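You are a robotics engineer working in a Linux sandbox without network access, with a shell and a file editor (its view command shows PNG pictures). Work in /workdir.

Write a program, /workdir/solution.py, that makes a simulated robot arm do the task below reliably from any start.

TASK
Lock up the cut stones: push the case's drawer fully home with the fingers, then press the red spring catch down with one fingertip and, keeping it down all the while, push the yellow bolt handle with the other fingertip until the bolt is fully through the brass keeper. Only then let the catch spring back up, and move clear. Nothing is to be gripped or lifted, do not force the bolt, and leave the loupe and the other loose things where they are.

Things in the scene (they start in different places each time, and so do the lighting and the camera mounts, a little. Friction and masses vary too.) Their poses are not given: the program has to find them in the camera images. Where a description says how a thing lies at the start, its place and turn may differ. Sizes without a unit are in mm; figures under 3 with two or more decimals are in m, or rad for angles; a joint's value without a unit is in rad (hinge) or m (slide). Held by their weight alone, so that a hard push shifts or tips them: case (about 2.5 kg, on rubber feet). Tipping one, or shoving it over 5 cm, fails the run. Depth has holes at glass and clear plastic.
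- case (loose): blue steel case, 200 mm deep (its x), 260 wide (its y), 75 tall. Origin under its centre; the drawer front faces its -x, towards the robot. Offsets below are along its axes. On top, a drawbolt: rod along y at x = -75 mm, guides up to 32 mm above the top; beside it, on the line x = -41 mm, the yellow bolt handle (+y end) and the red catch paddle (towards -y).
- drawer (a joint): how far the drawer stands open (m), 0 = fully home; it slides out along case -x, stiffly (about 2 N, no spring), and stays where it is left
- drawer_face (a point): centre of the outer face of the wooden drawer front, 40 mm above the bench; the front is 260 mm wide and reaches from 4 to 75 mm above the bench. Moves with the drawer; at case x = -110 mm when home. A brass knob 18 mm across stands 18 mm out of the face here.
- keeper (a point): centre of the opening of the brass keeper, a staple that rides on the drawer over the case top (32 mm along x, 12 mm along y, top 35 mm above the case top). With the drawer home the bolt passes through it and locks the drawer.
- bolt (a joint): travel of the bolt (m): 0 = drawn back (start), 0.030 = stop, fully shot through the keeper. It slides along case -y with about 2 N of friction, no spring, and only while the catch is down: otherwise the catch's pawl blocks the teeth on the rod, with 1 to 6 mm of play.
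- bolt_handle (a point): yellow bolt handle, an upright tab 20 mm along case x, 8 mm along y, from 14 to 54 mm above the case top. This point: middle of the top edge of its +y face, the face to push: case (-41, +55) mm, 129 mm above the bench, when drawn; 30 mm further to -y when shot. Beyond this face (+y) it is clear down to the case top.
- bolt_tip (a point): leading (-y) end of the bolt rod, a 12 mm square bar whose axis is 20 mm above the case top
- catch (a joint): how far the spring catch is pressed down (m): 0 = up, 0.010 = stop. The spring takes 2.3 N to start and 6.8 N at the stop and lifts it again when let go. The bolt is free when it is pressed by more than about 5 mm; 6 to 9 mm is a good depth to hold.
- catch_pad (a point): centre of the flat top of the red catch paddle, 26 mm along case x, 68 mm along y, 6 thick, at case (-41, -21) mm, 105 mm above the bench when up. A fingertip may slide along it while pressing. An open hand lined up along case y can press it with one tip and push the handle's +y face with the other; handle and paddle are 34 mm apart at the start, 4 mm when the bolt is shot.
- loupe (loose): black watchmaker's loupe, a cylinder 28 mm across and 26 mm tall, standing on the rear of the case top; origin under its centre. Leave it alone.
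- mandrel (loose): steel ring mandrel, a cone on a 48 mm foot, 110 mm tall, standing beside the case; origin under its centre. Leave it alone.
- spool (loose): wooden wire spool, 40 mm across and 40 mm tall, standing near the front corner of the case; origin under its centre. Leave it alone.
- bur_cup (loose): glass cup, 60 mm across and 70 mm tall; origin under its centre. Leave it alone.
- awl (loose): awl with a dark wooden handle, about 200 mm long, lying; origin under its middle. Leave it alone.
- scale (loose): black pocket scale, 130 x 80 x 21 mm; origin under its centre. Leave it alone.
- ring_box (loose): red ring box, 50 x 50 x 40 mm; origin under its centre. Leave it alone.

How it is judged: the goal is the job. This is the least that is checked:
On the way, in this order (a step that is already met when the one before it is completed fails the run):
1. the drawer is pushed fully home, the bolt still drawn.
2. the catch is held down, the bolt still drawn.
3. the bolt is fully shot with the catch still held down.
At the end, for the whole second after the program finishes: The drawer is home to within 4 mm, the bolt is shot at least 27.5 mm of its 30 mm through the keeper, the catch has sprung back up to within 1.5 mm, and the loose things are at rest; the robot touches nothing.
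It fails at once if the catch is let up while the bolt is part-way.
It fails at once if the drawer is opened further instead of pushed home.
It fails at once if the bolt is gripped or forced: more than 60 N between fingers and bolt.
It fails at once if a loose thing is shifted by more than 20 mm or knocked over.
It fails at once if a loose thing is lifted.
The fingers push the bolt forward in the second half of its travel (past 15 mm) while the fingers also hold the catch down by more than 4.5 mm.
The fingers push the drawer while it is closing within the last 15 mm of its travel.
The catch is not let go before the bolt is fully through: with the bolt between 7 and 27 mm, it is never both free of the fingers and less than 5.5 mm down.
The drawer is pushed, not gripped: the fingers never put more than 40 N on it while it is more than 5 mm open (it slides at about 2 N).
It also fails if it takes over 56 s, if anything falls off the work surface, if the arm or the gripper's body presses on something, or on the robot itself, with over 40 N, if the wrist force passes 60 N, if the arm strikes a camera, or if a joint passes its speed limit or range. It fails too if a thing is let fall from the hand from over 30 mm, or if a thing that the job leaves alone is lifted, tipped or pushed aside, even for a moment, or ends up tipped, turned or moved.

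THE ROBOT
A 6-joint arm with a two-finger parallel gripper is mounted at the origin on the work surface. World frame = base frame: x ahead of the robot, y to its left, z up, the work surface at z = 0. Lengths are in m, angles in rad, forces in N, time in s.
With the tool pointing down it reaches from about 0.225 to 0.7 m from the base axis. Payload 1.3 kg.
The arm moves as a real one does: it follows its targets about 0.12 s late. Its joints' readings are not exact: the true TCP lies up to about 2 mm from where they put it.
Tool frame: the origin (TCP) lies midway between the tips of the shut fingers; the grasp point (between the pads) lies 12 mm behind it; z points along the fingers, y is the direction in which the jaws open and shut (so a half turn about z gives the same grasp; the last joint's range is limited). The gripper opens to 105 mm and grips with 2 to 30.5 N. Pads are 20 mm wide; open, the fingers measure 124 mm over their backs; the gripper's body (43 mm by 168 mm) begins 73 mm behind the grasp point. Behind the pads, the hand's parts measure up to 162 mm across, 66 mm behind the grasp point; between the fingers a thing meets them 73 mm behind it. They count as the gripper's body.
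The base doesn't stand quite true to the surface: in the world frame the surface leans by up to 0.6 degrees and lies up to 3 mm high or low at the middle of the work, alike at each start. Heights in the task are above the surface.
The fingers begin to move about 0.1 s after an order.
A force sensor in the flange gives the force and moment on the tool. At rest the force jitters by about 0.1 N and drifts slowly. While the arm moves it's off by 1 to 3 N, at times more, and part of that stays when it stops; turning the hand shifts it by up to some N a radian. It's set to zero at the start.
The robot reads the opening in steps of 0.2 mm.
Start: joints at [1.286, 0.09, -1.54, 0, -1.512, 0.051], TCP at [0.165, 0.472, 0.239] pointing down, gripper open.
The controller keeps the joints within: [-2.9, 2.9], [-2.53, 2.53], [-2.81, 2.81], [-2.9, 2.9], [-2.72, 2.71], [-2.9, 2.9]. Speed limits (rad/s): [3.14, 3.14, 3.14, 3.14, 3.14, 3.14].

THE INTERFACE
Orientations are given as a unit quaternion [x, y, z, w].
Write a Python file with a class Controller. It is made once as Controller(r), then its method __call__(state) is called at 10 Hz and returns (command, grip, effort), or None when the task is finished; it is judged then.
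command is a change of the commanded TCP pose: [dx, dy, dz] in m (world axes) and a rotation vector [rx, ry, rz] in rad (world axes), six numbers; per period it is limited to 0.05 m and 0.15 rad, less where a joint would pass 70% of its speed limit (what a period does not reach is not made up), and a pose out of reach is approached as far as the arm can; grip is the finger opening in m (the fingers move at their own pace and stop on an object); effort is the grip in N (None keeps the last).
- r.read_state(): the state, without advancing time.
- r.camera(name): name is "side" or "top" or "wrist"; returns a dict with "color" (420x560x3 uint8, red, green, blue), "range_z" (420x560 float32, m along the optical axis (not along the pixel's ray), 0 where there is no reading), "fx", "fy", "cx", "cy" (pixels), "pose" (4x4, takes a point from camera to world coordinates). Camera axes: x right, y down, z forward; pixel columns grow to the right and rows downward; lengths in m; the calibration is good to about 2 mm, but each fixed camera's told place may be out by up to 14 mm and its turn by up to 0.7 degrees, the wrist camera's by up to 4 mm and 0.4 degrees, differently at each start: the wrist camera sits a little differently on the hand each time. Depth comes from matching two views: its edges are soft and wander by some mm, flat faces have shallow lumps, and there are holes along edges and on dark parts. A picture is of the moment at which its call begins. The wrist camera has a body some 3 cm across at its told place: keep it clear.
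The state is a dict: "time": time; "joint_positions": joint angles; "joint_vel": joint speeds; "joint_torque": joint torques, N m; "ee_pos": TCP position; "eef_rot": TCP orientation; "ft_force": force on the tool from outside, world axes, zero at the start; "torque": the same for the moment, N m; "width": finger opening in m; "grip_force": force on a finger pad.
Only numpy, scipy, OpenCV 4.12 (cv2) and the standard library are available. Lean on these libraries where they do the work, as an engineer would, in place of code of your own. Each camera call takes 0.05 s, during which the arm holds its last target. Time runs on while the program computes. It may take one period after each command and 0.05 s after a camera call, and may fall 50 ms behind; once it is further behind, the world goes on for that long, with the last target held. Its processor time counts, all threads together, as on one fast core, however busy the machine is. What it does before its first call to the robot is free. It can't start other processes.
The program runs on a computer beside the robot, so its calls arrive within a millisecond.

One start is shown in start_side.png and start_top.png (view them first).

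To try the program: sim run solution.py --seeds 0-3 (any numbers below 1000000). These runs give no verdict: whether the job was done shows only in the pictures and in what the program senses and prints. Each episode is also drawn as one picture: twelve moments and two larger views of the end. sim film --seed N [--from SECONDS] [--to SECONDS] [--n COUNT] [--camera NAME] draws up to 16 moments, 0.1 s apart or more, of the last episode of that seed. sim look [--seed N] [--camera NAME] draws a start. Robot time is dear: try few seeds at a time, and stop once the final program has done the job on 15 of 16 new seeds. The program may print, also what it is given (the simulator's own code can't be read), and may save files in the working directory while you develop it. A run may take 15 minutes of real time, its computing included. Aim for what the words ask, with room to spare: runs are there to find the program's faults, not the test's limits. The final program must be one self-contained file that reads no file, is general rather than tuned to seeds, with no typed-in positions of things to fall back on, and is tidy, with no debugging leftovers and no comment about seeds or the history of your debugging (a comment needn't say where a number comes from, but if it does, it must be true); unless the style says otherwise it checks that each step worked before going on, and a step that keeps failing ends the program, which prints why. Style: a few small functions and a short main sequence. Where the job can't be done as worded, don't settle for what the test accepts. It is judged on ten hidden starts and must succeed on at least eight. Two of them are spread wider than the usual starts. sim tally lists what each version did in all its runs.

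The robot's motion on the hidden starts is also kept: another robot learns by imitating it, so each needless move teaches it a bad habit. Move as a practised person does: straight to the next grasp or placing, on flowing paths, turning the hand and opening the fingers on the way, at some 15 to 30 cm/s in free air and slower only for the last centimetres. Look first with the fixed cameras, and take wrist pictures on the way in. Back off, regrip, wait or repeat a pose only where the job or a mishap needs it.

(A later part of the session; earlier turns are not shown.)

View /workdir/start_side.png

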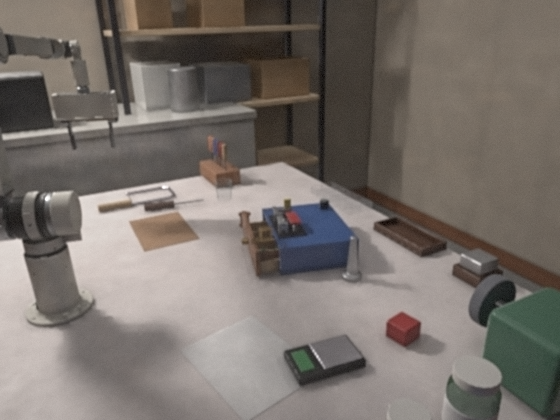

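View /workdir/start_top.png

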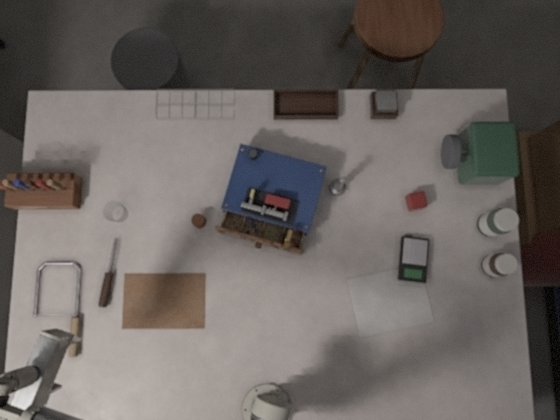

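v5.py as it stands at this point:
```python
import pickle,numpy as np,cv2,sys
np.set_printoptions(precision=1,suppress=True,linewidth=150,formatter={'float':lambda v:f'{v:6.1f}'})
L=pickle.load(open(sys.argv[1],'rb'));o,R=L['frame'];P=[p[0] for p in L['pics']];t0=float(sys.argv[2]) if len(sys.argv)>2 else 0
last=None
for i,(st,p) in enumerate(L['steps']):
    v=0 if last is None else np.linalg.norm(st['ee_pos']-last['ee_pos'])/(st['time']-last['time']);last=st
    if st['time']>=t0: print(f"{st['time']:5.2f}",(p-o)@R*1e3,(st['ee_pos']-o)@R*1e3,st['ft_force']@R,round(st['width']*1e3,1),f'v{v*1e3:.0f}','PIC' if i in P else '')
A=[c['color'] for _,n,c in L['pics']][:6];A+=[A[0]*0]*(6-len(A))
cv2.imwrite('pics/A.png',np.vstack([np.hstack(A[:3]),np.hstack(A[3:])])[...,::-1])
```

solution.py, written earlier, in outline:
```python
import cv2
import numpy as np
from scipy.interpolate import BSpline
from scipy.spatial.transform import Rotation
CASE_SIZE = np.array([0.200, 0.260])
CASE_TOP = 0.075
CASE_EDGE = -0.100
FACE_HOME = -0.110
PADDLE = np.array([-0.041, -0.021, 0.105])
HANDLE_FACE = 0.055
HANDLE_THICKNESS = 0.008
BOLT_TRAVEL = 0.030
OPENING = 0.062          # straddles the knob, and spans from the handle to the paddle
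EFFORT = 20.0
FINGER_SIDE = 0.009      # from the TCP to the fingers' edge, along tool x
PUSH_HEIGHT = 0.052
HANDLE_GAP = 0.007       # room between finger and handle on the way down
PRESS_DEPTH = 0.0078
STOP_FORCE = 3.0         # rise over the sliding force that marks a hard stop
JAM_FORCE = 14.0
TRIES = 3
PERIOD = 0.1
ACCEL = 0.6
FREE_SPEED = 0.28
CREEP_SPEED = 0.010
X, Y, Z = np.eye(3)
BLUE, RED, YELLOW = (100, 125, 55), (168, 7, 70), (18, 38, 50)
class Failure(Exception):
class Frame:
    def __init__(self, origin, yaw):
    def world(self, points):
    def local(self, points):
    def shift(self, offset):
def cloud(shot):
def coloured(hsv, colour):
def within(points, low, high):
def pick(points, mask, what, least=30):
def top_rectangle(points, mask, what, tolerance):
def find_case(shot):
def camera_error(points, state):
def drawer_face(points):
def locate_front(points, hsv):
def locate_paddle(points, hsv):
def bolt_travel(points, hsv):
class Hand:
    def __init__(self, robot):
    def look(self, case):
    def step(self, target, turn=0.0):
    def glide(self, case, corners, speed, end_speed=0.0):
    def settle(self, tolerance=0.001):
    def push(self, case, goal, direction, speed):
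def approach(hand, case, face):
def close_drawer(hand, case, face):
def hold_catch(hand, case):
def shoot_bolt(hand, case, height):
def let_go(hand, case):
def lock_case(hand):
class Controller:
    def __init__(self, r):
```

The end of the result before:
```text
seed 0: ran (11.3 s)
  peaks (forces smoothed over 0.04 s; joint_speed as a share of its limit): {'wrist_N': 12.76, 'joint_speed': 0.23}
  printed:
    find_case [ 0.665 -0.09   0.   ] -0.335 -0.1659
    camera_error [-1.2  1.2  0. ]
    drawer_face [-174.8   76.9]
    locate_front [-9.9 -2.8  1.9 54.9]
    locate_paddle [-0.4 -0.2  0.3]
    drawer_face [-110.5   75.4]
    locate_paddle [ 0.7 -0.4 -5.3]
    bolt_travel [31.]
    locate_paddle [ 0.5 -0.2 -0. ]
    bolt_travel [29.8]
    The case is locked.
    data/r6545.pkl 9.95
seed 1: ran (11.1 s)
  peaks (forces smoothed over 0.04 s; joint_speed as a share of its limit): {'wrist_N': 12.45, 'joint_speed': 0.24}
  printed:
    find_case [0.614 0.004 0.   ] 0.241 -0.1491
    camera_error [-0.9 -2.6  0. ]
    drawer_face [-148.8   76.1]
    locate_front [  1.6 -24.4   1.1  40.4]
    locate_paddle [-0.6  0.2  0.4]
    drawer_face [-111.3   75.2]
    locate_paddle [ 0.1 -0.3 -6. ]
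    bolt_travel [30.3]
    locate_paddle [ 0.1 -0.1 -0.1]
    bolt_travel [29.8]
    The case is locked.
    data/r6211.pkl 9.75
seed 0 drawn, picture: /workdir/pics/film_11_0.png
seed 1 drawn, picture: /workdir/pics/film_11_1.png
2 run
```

```bash
cd /workdir; python3 v5.py data/r6545.pkl; python3 v5.py data/r6211.pkl 3; sim tally
```

View /workdir/pics/A.png

```text
 0.00 [-642.3  366.0  235.7] [-647.1  369.6  235.9] [   0.0    0.0    0.0] 105.1 v0 PIC
 0.15 [-632.6  358.9  235.3] [-646.8  369.6  235.9] [  -0.4    0.5   -0.1] 105.1 v2 
 0.25 [-618.2  348.2  234.5] [-642.8  367.4  236.6] [  -0.5    0.7   -0.1] 90.9 v47 
 0.35 [-598.9  333.9  233.4] [-633.2  360.1  235.9] [  -1.2    2.4    1.0] 69.8 v120 
 0.45 [-576.5  317.2  231.9] [-618.7  349.2  235.0] [  -0.0    0.8    1.0] 63.0 v182 
 0.55 [-554.1  300.4  230.3] [-600.0  335.3  234.0] [  -0.5    0.9   -1.8] 62.1 v234 
 0.65 [-531.8  283.6  228.5] [-578.2  319.2  232.7] [  -0.7    1.8    0.2] 62.1 v271 
 0.75 [-509.5  266.8  226.6] [-555.8  302.5  231.2] [  -0.9   -1.9    1.1] 62.1 v280 
 0.85 [-487.2  250.0  224.5] [-533.4  285.7  229.5] [   2.5   -1.3    0.3] 62.1 v280 
 0.95 [-465.0  233.2  222.3] [-511.1  268.9  227.7] [   1.9   -1.5   -1.2] 62.1 v280 
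 1.05 [-442.8  216.3  219.8] [-488.8  252.1  225.6] [   2.9    0.2    0.4] 62.1 v280 
 1.15 [-420.6  199.4  217.1] [-466.5  235.2  223.4] [   4.7    0.0   -0.1] 62.1 v280 
 1.25 [-398.5  182.4  214.2] [-444.4  218.4  221.0] [   4.1   -0.8    0.1] 62.1 v280 
 1.35 [-376.5  165.4  211.1] [-422.2  201.5  218.4] [   4.1   -0.2   -2.3] 62.1 v280 
 1.45 [-354.5  148.4  207.6] [-400.1  184.5  215.7] [   6.4   -3.5   -0.4] 62.1 v280 
 1.55 [-332.7  131.3  203.8] [-378.1  167.5  214.3] [   5.9   -1.5    0.5] 62.1 v279 
 1.65 [-311.0  114.1  199.5] [-356.5  150.1  211.2] [   7.1   -1.8    1.8] 62.1 v279 
 1.75 [-289.4   96.9  194.7] [-335.7  132.0  205.6] [   6.8   -2.7   -0.7] 62.1 v281 
 1.85 [-268.1   79.7  189.2] [-314.2  114.9  201.2] [   8.8   -4.4   -0.8] 62.1 v279 
 1.95 [-247.0   62.3  182.8] [-292.7   97.8  196.7] [   9.8   -4.3   -0.8] 62.1 v278 
 2.05 [-226.5   44.9  175.0] [-271.4   80.6  191.4] [   9.7   -4.5    0.3] 62.1 v279 
 2.15 [-207.0   27.5  165.1] [-250.4   63.4  185.2] [   6.8   -5.0   -0.6] 62.1 v279 
 2.25 [-191.3   11.7  151.6] [-229.9   46.1  177.6] [   8.7   -5.7    1.3] 62.1 v279 
 2.35 [-185.6    2.9  137.8] [-210.5   29.0  167.8] [   8.5   -5.9   -0.3] 62.1 v276 
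 2.45 [-185.0   -2.9  121.2] [-195.3   13.7  155.1] [   8.2   -5.4   -0.3] 62.1 v251 PIC
 2.60 [-191.3   -2.1  104.4] [-184.8    2.8  140.1] [   8.3   -6.7    0.6] 62.1 v142 
 2.70 [-195.6   -0.7   87.1] [-184.1   -0.8  126.2] [   8.3   -5.6   -0.7] 62.1 v143 
 2.80 [-195.8   -0.1   69.1] [-188.9   -2.3  108.9] [   9.2   -6.0   -1.1] 62.1 v180 
 2.90 [-188.8    0.1   54.6] [-192.9   -1.9   91.5] [   8.8   -6.6    0.6] 62.1 v178 
 3.00 [-179.5    0.2   51.7] [-193.2   -1.2   74.3] [   7.7   -8.3    0.4] 62.1 v172 
 3.10 [-172.5    0.2   51.7] [-190.2   -0.6   58.9] [   8.0   -4.7   -0.3] 62.1 v157 
 3.20 [-165.5    0.2   51.7] [-183.3   -0.5   52.2] [   7.8   -6.7   -0.6] 62.1 v96 
 3.30 [-158.5    0.2   51.7] [-174.1    0.1   52.1] [   8.3   -6.4   -0.5] 62.1 v92 
 3.40 [-151.5    0.2   51.7] [-166.8    0.2   52.1] [   4.8   -7.4    1.8] 62.1 v73 
 3.50 [-144.5    0.2   51.7] [-159.5    0.2   52.1] [   5.3   -6.1    0.8] 62.1 v74 
 3.60 [-137.5    0.2   51.7] [-152.2    0.3   52.1] [   4.6   -6.7    0.4] 62.1 v73 
 3.70 [-130.7    0.2   51.7] [-145.0    0.3   52.1] [   5.2   -6.8    1.5] 62.1 v72 
 3.80 [-126.7    0.2   51.7] [-138.0    0.3   52.1] [   5.6   -6.7    1.7] 62.1 v71 
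 3.90 [-124.2    0.2   51.7] [-131.4    0.3   52.1] [   6.1   -6.7    0.5] 62.1 v66 
 4.00 [-122.8    0.2   51.7] [-126.9    0.3   52.1] [   5.0   -5.9    1.1] 62.1 v45 
 4.10 [-121.8    0.2   51.7] [-124.3    0.3   52.1] [   6.0   -6.2    1.2] 62.1 v26 
 4.20 [-120.8    0.2   51.7] [-122.8    0.3   52.1] [   6.1   -5.9    1.5] 62.1 v15 
 4.30 [-119.8    0.2   51.7] [-121.8    0.3   52.1] [   6.2   -5.8    1.3] 62.1 v10 
 4.40 [-118.8    0.2   51.7] [-120.8    0.3   52.1] [   5.4   -5.8    1.1] 62.1 v10 
 4.50 [-117.8    0.2   51.7] [-119.8    0.3   52.1] [   6.1   -5.7    1.1] 62.1 v10 
 4.60 [-116.8    0.2   51.7] [-119.0    0.3   52.0] [   4.7   -5.3    2.1] 62.1 v9 
 4.70 [-122.3    0.2   53.7] [-118.9    0.3   52.0] [   0.5   -6.0    5.0] 62.1 v1 
 4.80 [-128.3    0.2   63.8] [-118.9    0.3   52.1] [   0.0   -5.9    5.1] 62.1 v0 
 4.90 [-129.1    1.8   81.6] [-120.2   -0.2   53.4] [   9.2   -5.9   -0.8] 62.1 v20 
 5.00 [-126.8    5.7  101.1] [-125.9   -1.2   62.4] [   8.8   -6.7   -1.0] 62.1 v107 
 5.10 [-123.5   10.8  120.1] [-129.4   -0.0   77.8] [   6.5   -6.5   -1.9] 62.1 v158 
 5.20 [-122.6   12.2  124.7] [-127.9    3.6   96.6] [   8.7   -7.6   -1.5] 62.1 v192 
 5.30 [-116.2   16.5  132.1] [-124.0    8.2  114.6] [   9.4   -6.1   -0.0] 62.1 v190 PIC
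 5.45 [-102.7   22.6  139.9] [-122.3   11.4  125.0] [   7.4   -6.7   -0.6] 62.1 v74 
 5.55 [ -86.2   27.1  145.4] [-116.0   15.6  134.1] [   7.4   -5.8    1.3] 62.1 v117 
 5.65 [ -68.5   29.6  147.2] [-103.3   21.3  142.7] [   7.0   -6.3    0.9] 62.1 v164 
 5.75 [ -51.7   30.7  141.9] [ -87.3   26.6  148.6] [   8.6   -6.9    0.8] 62.1 v179 
 5.85 [ -42.4   31.0  127.3] [ -70.1   30.9  150.6] [   8.6   -6.2    0.2] 62.1 v178 
 5.95 [ -41.0   31.0  115.8] [ -54.0   32.7  145.9] [  10.2   -5.5    1.6] 62.1 v169 
 6.05 [ -41.0   31.0  115.0] [ -44.8   32.8  133.1] [   8.7   -6.0    0.5] 62.1 v158 
 6.15 [ -41.0   31.0  110.0] [ -41.6   32.5  121.7] [   8.3   -5.9    0.0] 62.1 v119 
 6.25 [ -41.0   31.0  105.0] [ -40.0   32.4  118.3] [   7.9   -6.4    0.4] 62.1 v37 
 6.35 [ -41.0   31.0  100.0] [ -39.8   32.1  113.9] [   8.1   -6.2    0.9] 62.1 v45 
 6.45 [ -41.0   31.0   97.2] [ -40.3   31.6  107.6] [   8.0   -5.8   -0.0] 62.1 v63 
 6.55 [ -41.0   31.0   97.2] [ -40.7   31.3  102.1] [   7.3   -6.5    2.2] 62.1 v55 
 6.65 [ -41.0   31.0   97.2] [ -40.6   31.3   99.8] [   6.9   -5.7    3.2] 62.1 v24 
 6.75 [ -41.0   31.0   97.2] [ -40.6   31.3   99.1] [   6.4   -5.4    4.0] 62.1 v7 
 6.85 [ -41.0   31.0   97.2] [ -40.6   31.3   98.7] [   6.6   -5.5    4.1] 62.1 v3 
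 6.95 [ -41.0   29.0   96.4] [ -40.7   31.3   98.4] [   6.3   -5.4    4.3] 62.1 v3 PIC
 7.10 [ -41.0   25.0   96.1] [ -40.7   31.2   98.0] [   6.1   -3.2    4.5] 61.9 v3 
 7.20 [ -41.0   21.0   96.0] [ -40.6   30.7   97.1] [   6.9   -0.7    4.8] 61.9 v11 
 7.30 [ -41.0   17.0   95.9] [ -40.5   27.4   95.7] [   8.3   -0.9    5.0] 61.9 v36 
 7.40 [ -41.0   13.0   95.9] [ -40.6   23.3   94.1] [   8.0    0.4    7.5] 61.9 v44 
 7.50 [ -41.0    9.0   95.9] [ -40.5   20.3   94.1] [   8.2    2.0    6.2] 61.9 v29 
 7.60 [ -41.0    5.0   95.9] [ -40.5   16.7   94.1] [   8.3    2.3    5.5] 61.9 v37 
 7.70 [ -41.0    1.4   95.9] [ -40.5   12.7   94.1] [   8.2    2.3    5.4] 61.9 v39 
 7.80 [ -41.0   -0.8   95.9] [ -40.5    8.8   94.0] [   8.5    2.7    5.8] 61.9 v40 
 7.90 [ -41.0   -2.1   95.9] [ -40.5    5.2   94.0] [   8.2    2.4    6.1] 61.9 v36 
 8.00 [ -41.0   -3.1   95.9] [ -40.5    2.7   94.0] [   8.1    1.5    5.8] 61.9 v25 
 8.10 [ -41.0   -4.1   95.9] [ -40.5    1.2   94.0] [   8.6    2.1    6.1] 61.9 v15 
 8.20 [ -41.0   -5.1   95.9] [ -40.5    0.1   94.0] [   8.3    1.7    5.8] 61.9 v11 
 8.30 [ -41.0   -6.1   95.9] [ -40.5   -0.9   94.0] [   8.7    1.6    5.8] 61.9 v10 
 8.40 [ -41.0   -7.1   95.9] [ -40.5   -1.9   94.0] [   8.4    1.3    6.1] 61.9 v10 
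 8.50 [ -41.0   -8.1   95.9] [ -40.5   -2.9   94.0] [   8.6    1.8    5.8] 61.9 v10 
 8.60 [ -41.0   -9.1   95.9] [ -40.5   -3.9   94.0] [   8.6    1.4    5.7] 61.9 v10 
 8.70 [ -41.0  -10.1   95.9] [ -40.5   -4.9   94.0] [   8.6    1.4    5.8] 61.9 v10 
 8.80 [ -41.0  -11.1   95.9] [ -40.5   -5.9   94.0] [   8.7    1.7    5.6] 61.9 v10 
 8.90 [ -41.0  -12.1   95.9] [ -40.4   -6.8   94.0] [   8.4    2.7    5.3] 61.9 v9 
 9.00 [ -41.0  -13.1   95.9] [ -40.5   -6.8   93.9] [   8.8    4.1    5.2] 61.9 v1 
 9.10 [ -41.0   -6.8   95.9] [ -40.4   -6.8   93.9] [   9.1    5.8    4.8] 61.9 v0 
 9.20 [ -41.0   -1.9  104.3] [ -40.5   -6.8   93.9] [   9.5    5.8    4.6] 62.1 v0 PIC
 9.35 [ -42.6   -2.1  122.4] [ -40.6   -6.7   94.3] [  12.2   -1.8    4.5] 61.9 v3 
 9.45 [ -49.9   -1.9  141.0] [ -41.8   -6.5   99.9] [  11.3   -6.0    2.6] 61.9 v57 
 9.55 [ -59.5   -1.9  156.4] [ -46.3   -6.3  113.1] [   8.9   -6.0   -1.7] 62.1 v139 
 9.65 [ -67.0   -1.8  166.1] [ -51.1   -4.9  133.7] [  10.0   -6.9   -0.0] 62.1 v212 
 9.75 [ -70.9   -1.8  170.8] [ -57.2   -3.8  153.2] [   8.5   -6.8    0.5] 62.1 v205 
 9.85 [ -71.0   -1.8  170.9] [ -64.5   -3.4  164.3] [   8.1   -6.1    0.9] 62.1 v133 
 9.95 [ -71.0   -1.8  170.9] [ -69.2   -2.9  169.7] [   7.8   -6.0    0.1] 62.1 v72 PIC
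 3.00 [-166.5   -0.2   51.7] [-179.4    1.0   79.1] [  -6.2    0.3   -0.1] 62.1 v178 
 3.10 [-164.8   -0.2   51.6] [-176.2   -0.2   62.5] [  -5.2    0.3   -0.9] 62.1 v170 
 3.20 [-159.6   -0.2   51.6] [-170.9   -0.7   52.8] [  -3.5    0.3   -1.3] 62.1 v110 
 3.30 [-152.6   -0.2   51.6] [-166.0   -0.9   51.7] [  -5.1    0.6   -0.3] 62.1 v50 
 3.40 [-145.6   -0.2   51.6] [-160.0   -0.9   52.3] [  -4.8    0.1    0.4] 62.1 v61 
 3.50 [-138.6   -0.2   51.6] [-153.5   -0.8   52.4] [  -7.8    0.7    1.4] 62.1 v65 
 3.60 [-131.6   -0.2   51.6] [-146.2   -0.7   52.4] [  -7.5   -0.1    1.0] 62.1 v73 
 3.70 [-127.1   -0.2   51.6] [-138.9   -0.7   52.4] [  -7.8   -0.5    1.5] 62.1 v72 
 3.80 [-124.4   -0.2   51.6] [-132.0   -0.6   52.4] [  -6.5   -0.3    2.5] 62.1 v69 
 3.90 [-122.8   -0.2   51.6] [-127.2   -0.5   52.2] [  -7.4    0.1    2.2] 62.1 v48 
 4.00 [-121.8   -0.2   51.6] [-124.6   -0.3   51.9] [  -7.0    0.0    2.0] 62.1 v27 
 4.10 [-120.8   -0.2   51.6] [-122.9   -0.3   51.9] [  -7.0    0.0    1.6] 61.9 v17 
 4.20 [-119.8   -0.2   51.6] [-121.9   -0.3   51.9] [  -6.9   -0.4    1.9] 61.9 v10 
 4.30 [-118.8   -0.2   51.6] [-120.9   -0.3   51.9] [  -6.9   -0.1    1.9] 61.9 v10 
 4.40 [-117.8   -0.2   51.6] [-119.9   -0.3   51.9] [  -7.1   -0.0    2.2] 62.1 v10 
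 4.50 [-123.2   -0.2   53.9] [-119.6   -0.2   51.9] [ -10.3   -0.4    4.7] 61.9 v3 
 4.60 [-128.5   -0.1   64.4] [-119.6   -0.2   51.9] [ -10.6   -0.7    4.2] 61.9 v0 
 4.70 [-128.8    1.6   82.3] [-121.1    0.5   53.5] [  -3.9   -0.2   -1.4] 62.1 v23 
 4.80 [-126.5    5.6  101.7] [-126.2    1.8   63.0] [  -4.7    0.6   -0.2] 62.1 v109 
 4.90 [-123.1   10.7  120.8] [-129.6    3.0   78.3] [  -5.1    0.6   -0.5] 62.1 v157 
 5.00 [-122.4   11.8  124.6] [-128.2    5.8   97.0] [  -5.8   -0.2    0.8] 62.1 v190 
 5.10 [-116.4   15.9  131.4] [-124.4    9.5  114.9] [  -4.1    1.3    0.5] 62.1 v187 PIC
 5.25 [-103.7   21.9  139.1] [-122.5   12.4  124.1] [  -5.1    0.9   -1.9] 62.1 v66 
 5.35 [ -87.4   26.8  144.9] [-116.7   15.9  132.3] [  -5.9   -0.9   -0.0] 62.1 v106 
 5.45 [ -69.8   29.4  147.2] [-104.1   21.0  141.4] [  -4.5    0.4   -0.4] 62.1 v163 
 5.55 [ -52.7   30.7  142.6] [ -88.3   25.8  147.7] [  -3.9   -0.0    0.9] 62.1 v177 
 5.65 [ -42.7   31.0  128.2] [ -70.7   28.8  150.3] [  -3.7    0.6   -0.8] 62.1 v180 
 5.75 [ -41.0   31.0  116.4] [ -54.5   30.4  146.2] [  -3.9    2.4    0.2] 62.1 v168 
 5.85 [ -41.0   31.0  115.0] [ -44.4   31.0  133.9] [  -4.2    0.6   -0.0] 62.1 v160 
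 5.95 [ -41.0   31.0  110.0] [ -40.9   31.0  122.4] [  -5.1    0.9   -0.9] 62.1 v120 
 6.05 [ -41.0   31.0  105.0] [ -39.5   30.8  118.4] [  -4.3    0.1    0.9] 62.1 v42 
 6.15 [ -41.0   31.0  100.0] [ -39.5   30.7  113.6] [  -4.3    0.8    0.1] 62.1 v48 
 6.25 [ -41.0   31.0   97.2] [ -40.2   30.9  107.4] [  -4.4    1.3    0.9] 62.1 v62 
 6.35 [ -41.0   31.0   97.2] [ -40.4   30.9  102.4] [  -5.7    0.8    2.2] 62.1 v51 
 6.45 [ -41.0   31.0   97.2] [ -40.4   30.9   99.8] [  -5.7    1.2    3.6] 62.1 v25 
 6.55 [ -41.0   31.0   97.2] [ -40.4   30.9   99.1] [  -5.8    1.5    4.4] 62.1 v8 
 6.65 [ -41.0   31.0   97.2] [ -40.4   30.9   98.8] [  -5.8    1.4    4.5] 62.1 v3 
 6.75 [ -41.0   29.0   96.9] [ -40.4   30.9   98.5] [  -5.4    1.1    4.7] 62.1 v3 PIC
 6.90 [ -41.0   25.0   96.8] [ -40.4   30.9   98.1] [  -5.3    1.0    4.7] 62.1 v2 
 7.00 [ -41.0   21.0   96.7] [ -40.6   30.8   97.3] [  -4.2    4.4    5.3] 61.9 v9 
 7.10 [ -41.0   17.0   96.7] [ -41.1   29.0   96.0] [  -3.9    5.7    5.8] 61.9 v23 
 7.20 [ -41.0   13.0   96.7] [ -41.3   25.4   95.5] [  -5.1    5.6    5.5] 61.9 v37 
 7.30 [ -41.0    9.0   96.7] [ -41.2   22.2   95.3] [  -5.6    7.2    6.1] 61.9 v32 
 7.40 [ -41.0    5.0   96.7] [ -41.2   18.7   95.3] [  -5.4    7.3    6.6] 61.9 v36 
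 7.50 [ -41.0    1.4   96.7] [ -41.1   14.8   95.3] [  -5.4    7.8    7.2] 61.9 v39 
 7.60 [ -41.0   -0.8   96.7] [ -41.1   10.9   95.3] [  -5.1    7.9    6.3] 61.9 v39 
 7.70 [ -41.0   -2.1   96.7] [ -41.1    7.3   95.2] [  -5.1    7.2    6.6] 61.9 v35 
 7.80 [ -41.0   -3.1   96.7] [ -41.0    4.9   95.2] [  -5.3    7.4    7.3] 61.9 v24 
 7.90 [ -41.0   -4.1   96.7] [ -41.0    3.4   95.2] [  -5.0    7.4    6.5] 61.9 v15 
 8.00 [ -41.0   -5.1   96.7] [ -41.0    2.3   95.2] [  -4.9    7.6    6.8] 61.9 v11 
 8.10 [ -41.0   -6.1   96.7] [ -41.0    1.3   95.2] [  -5.1    7.5    6.8] 61.9 v10 
 8.20 [ -41.0   -7.1   96.7] [ -41.0    0.4   95.2] [  -4.5    7.9    6.2] 61.9 v10 
 8.30 [ -41.0   -8.1   96.7] [ -41.0   -0.6   95.2] [  -5.1    7.8    6.8] 61.9 v10 
 8.40 [ -41.0   -9.1   96.7] [ -41.0   -1.6   95.2] [  -4.7    7.4    6.6] 61.9 v10 
 8.50 [ -41.0  -10.1   96.7] [ -41.0   -2.6   95.2] [  -4.6    7.5    6.4] 61.9 v10 
 8.60 [ -41.0  -11.1   96.7] [ -41.0   -3.6   95.2] [  -5.1    8.1    6.1] 61.9 v10 
 8.70 [ -41.0  -12.1   96.7] [ -41.0   -4.6   95.2] [  -5.1    7.6    6.1] 61.9 v10 
 8.80 [ -41.0  -13.1   96.7] [ -41.0   -5.6   95.2] [  -5.0    7.6    6.0] 61.9 v10 
 8.90 [ -41.0  -14.1   96.7] [ -41.0   -6.4   95.1] [  -5.1    9.1    6.8] 61.9 v7 
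 9.00 [ -41.0   -6.4   96.7] [ -40.9   -6.4   95.1] [  -5.5   10.5    7.3] 61.9 v1 
 9.10 [ -41.0   -1.1  105.7] [ -40.9   -6.4   95.1] [  -6.2    9.8    7.2] 62.1 v0 PIC
 9.25 [ -43.1   -1.6  125.1] [ -40.8   -6.0   95.4] [  -4.6   -0.5    5.3] 62.1 v3 
 9.35 [ -50.8   -1.5  143.5] [ -42.8   -3.9  101.1] [  -3.0   -1.9    2.0] 62.1 v65 
 9.45 [ -60.4   -1.4  158.3] [ -47.6   -1.3  115.2] [  -4.7    1.3   -0.7] 62.1 v151 
 9.55 [ -67.5   -1.4  167.5] [ -52.7   -0.0  134.0] [  -3.5    1.5    0.4] 62.1 v195 
 9.65 [ -71.0   -1.4  171.7] [ -59.0    0.2  151.6] [  -4.2   -0.3    0.4] 62.1 v187 
 9.75 [ -71.0   -1.4  171.7] [ -66.0    0.1  162.5] [  -4.7    0.7    1.1] 62.1 v129 PIC
version 1, cap.py: 6 runs, on seeds 0-5; peak wrist force 0 N, highest fall 0 mm, largest shift of a thing to be left alone 0 mm
version 2, ex.py: 3 runs, on seeds 0-2; peak wrist force 16 N, highest fall 0 mm, largest shift of a thing to be left alone 0 mm
version 3, dbg.py: 2 runs, on seeds 0-1; peak wrist force 13 N, highest fall 0 mm, largest shift of a thing to be left alone 0 mm
The program as it stands hasn't run.
```

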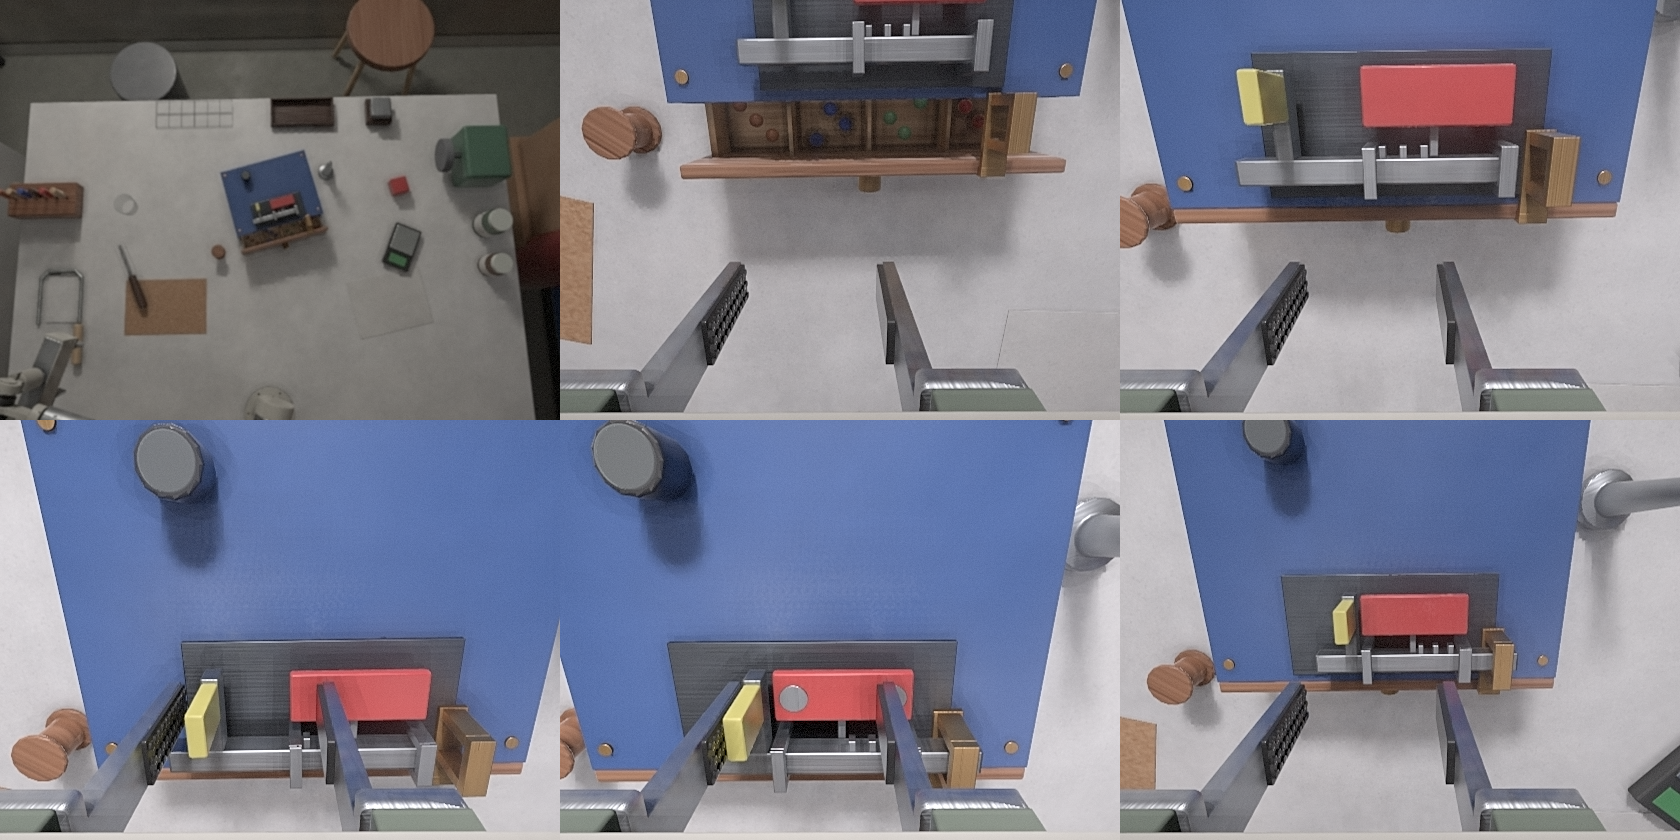

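```bash
cd /workdir; cat > v6.py <<'E'
import pickle,glob,numpy as np
from solution import *
np.set_printoptions(precision=1,suppress=True)
def ledge(c,st):
    p,h=cloud(c);t=(p-st['ee_pos'])@Rotation.from_quat(st['eef_rot']).as_matrix();e=camera_error(p,st);t-=e;t[...,1]=abs(t[...,1]);w=st['width']/2
    m=within(t,(-.007,w-.002,-.06),(.007,w+.0015,-.03));return m.sum(),np.percentile(t[m][:,2],[2,5,10,20])*1e3
for f in sorted(glob.glob('data/e*.pkl')):
    log,pics,est=pickle.load(open(f,'rb'))
    for i in(1,2): print(f,ledge(*pics[i]))
for f in sorted(glob.glob('data/r*.pkl')):
    L=pickle.load(open(f,'rb'));o,R=L['frame'];print(f)
    for k,(i,n,c) in enumerate(L['pics'][1:]):
        st=L['steps'][i][0];p,h=cloud(c)
        if k==0: e=camera_error(p,st);print(ledge(c,st))
        p=(p-Rotation.from_quat(st['eef_rot']).apply(e)-o)@R
        if k==0:
            face,top=drawer_face(p);s=p[within(p,(face-.003,-.18,top-.005),(face+.013,.18,top+.005))];print('ends',np.percentile(s[:,1],[1,99])*1e3);continue
        m=coloured(h,YELLOW)&within(p,(-.056,.005,.110),(-.026,.065,.122))
        print(k,m.sum(),47-np.percentile(p[m][:,1],[25,50,75])*1e3,locate_paddle(p,h)*1e3,(st['ee_pos']-o)@R*1e3)
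E
python3 v6.py
```

```text
data/e6145.pkl (np.int64(1167), array([-47.6, -47.3, -47. , -46.1]))
data/e6145.pkl (np.int64(1126), array([-47.5, -47.1, -46.8, -46.1]))
data/e6548.pkl (np.int64(980), array([-45.8, -45.5, -45.2, -44.5]))
data/e6548.pkl (np.int64(934), array([-45.9, -45.6, -45.3, -44.5]))
data/e6645.pkl (np.int64(1188), array([-48.3, -48. , -47.6, -46.9]))
data/e6645.pkl (np.int64(1235), array([-48.5, -48.1, -47.8, -47.2]))
data/r6211.pkl
(np.int64(1112), array([-47.5, -47.2, -46.8, -46.2]))
ends [-125.9  124.7]
1 528 [ 0.3  0.1 -0.1] [0. 0. 0.] [-124.4    9.5  114.9]
2 503 [ 0.2 -0.7 -4.7] [ 0.1 -0.3 -6. ] [-40.4  30.9  98.5]
3 374 [29.6 27.3 24.4] [ 0.  -0.1 -9.2] [-40.9  -6.4  95.1]
4 100 [28.9 25.9 21.9] [ 0.1 -0.1 -0.1] [-66.    0.1 162.5]
data/r6545.pkl
(np.int64(1175), array([-48.4, -48.1, -47.6, -46.9]))
ends [-124.9  125.1]
1 518 [0.6 0.4 0.2] [0. 0. 0.] [-124.     8.2  114.6]
2 439 [ 0.7 -0.  -3.3] [ 0.7 -0.4 -5.3] [-40.7  31.3  98.4]
3 278 [30.  28.1 26.2] [ 0.8 -0.3 -9.4] [-40.5  -6.8  93.9]
4 75 [29.4 26.9 21.6] [ 0.5 -0.2 -0. ] [-69.2  -2.9 169.7]
```

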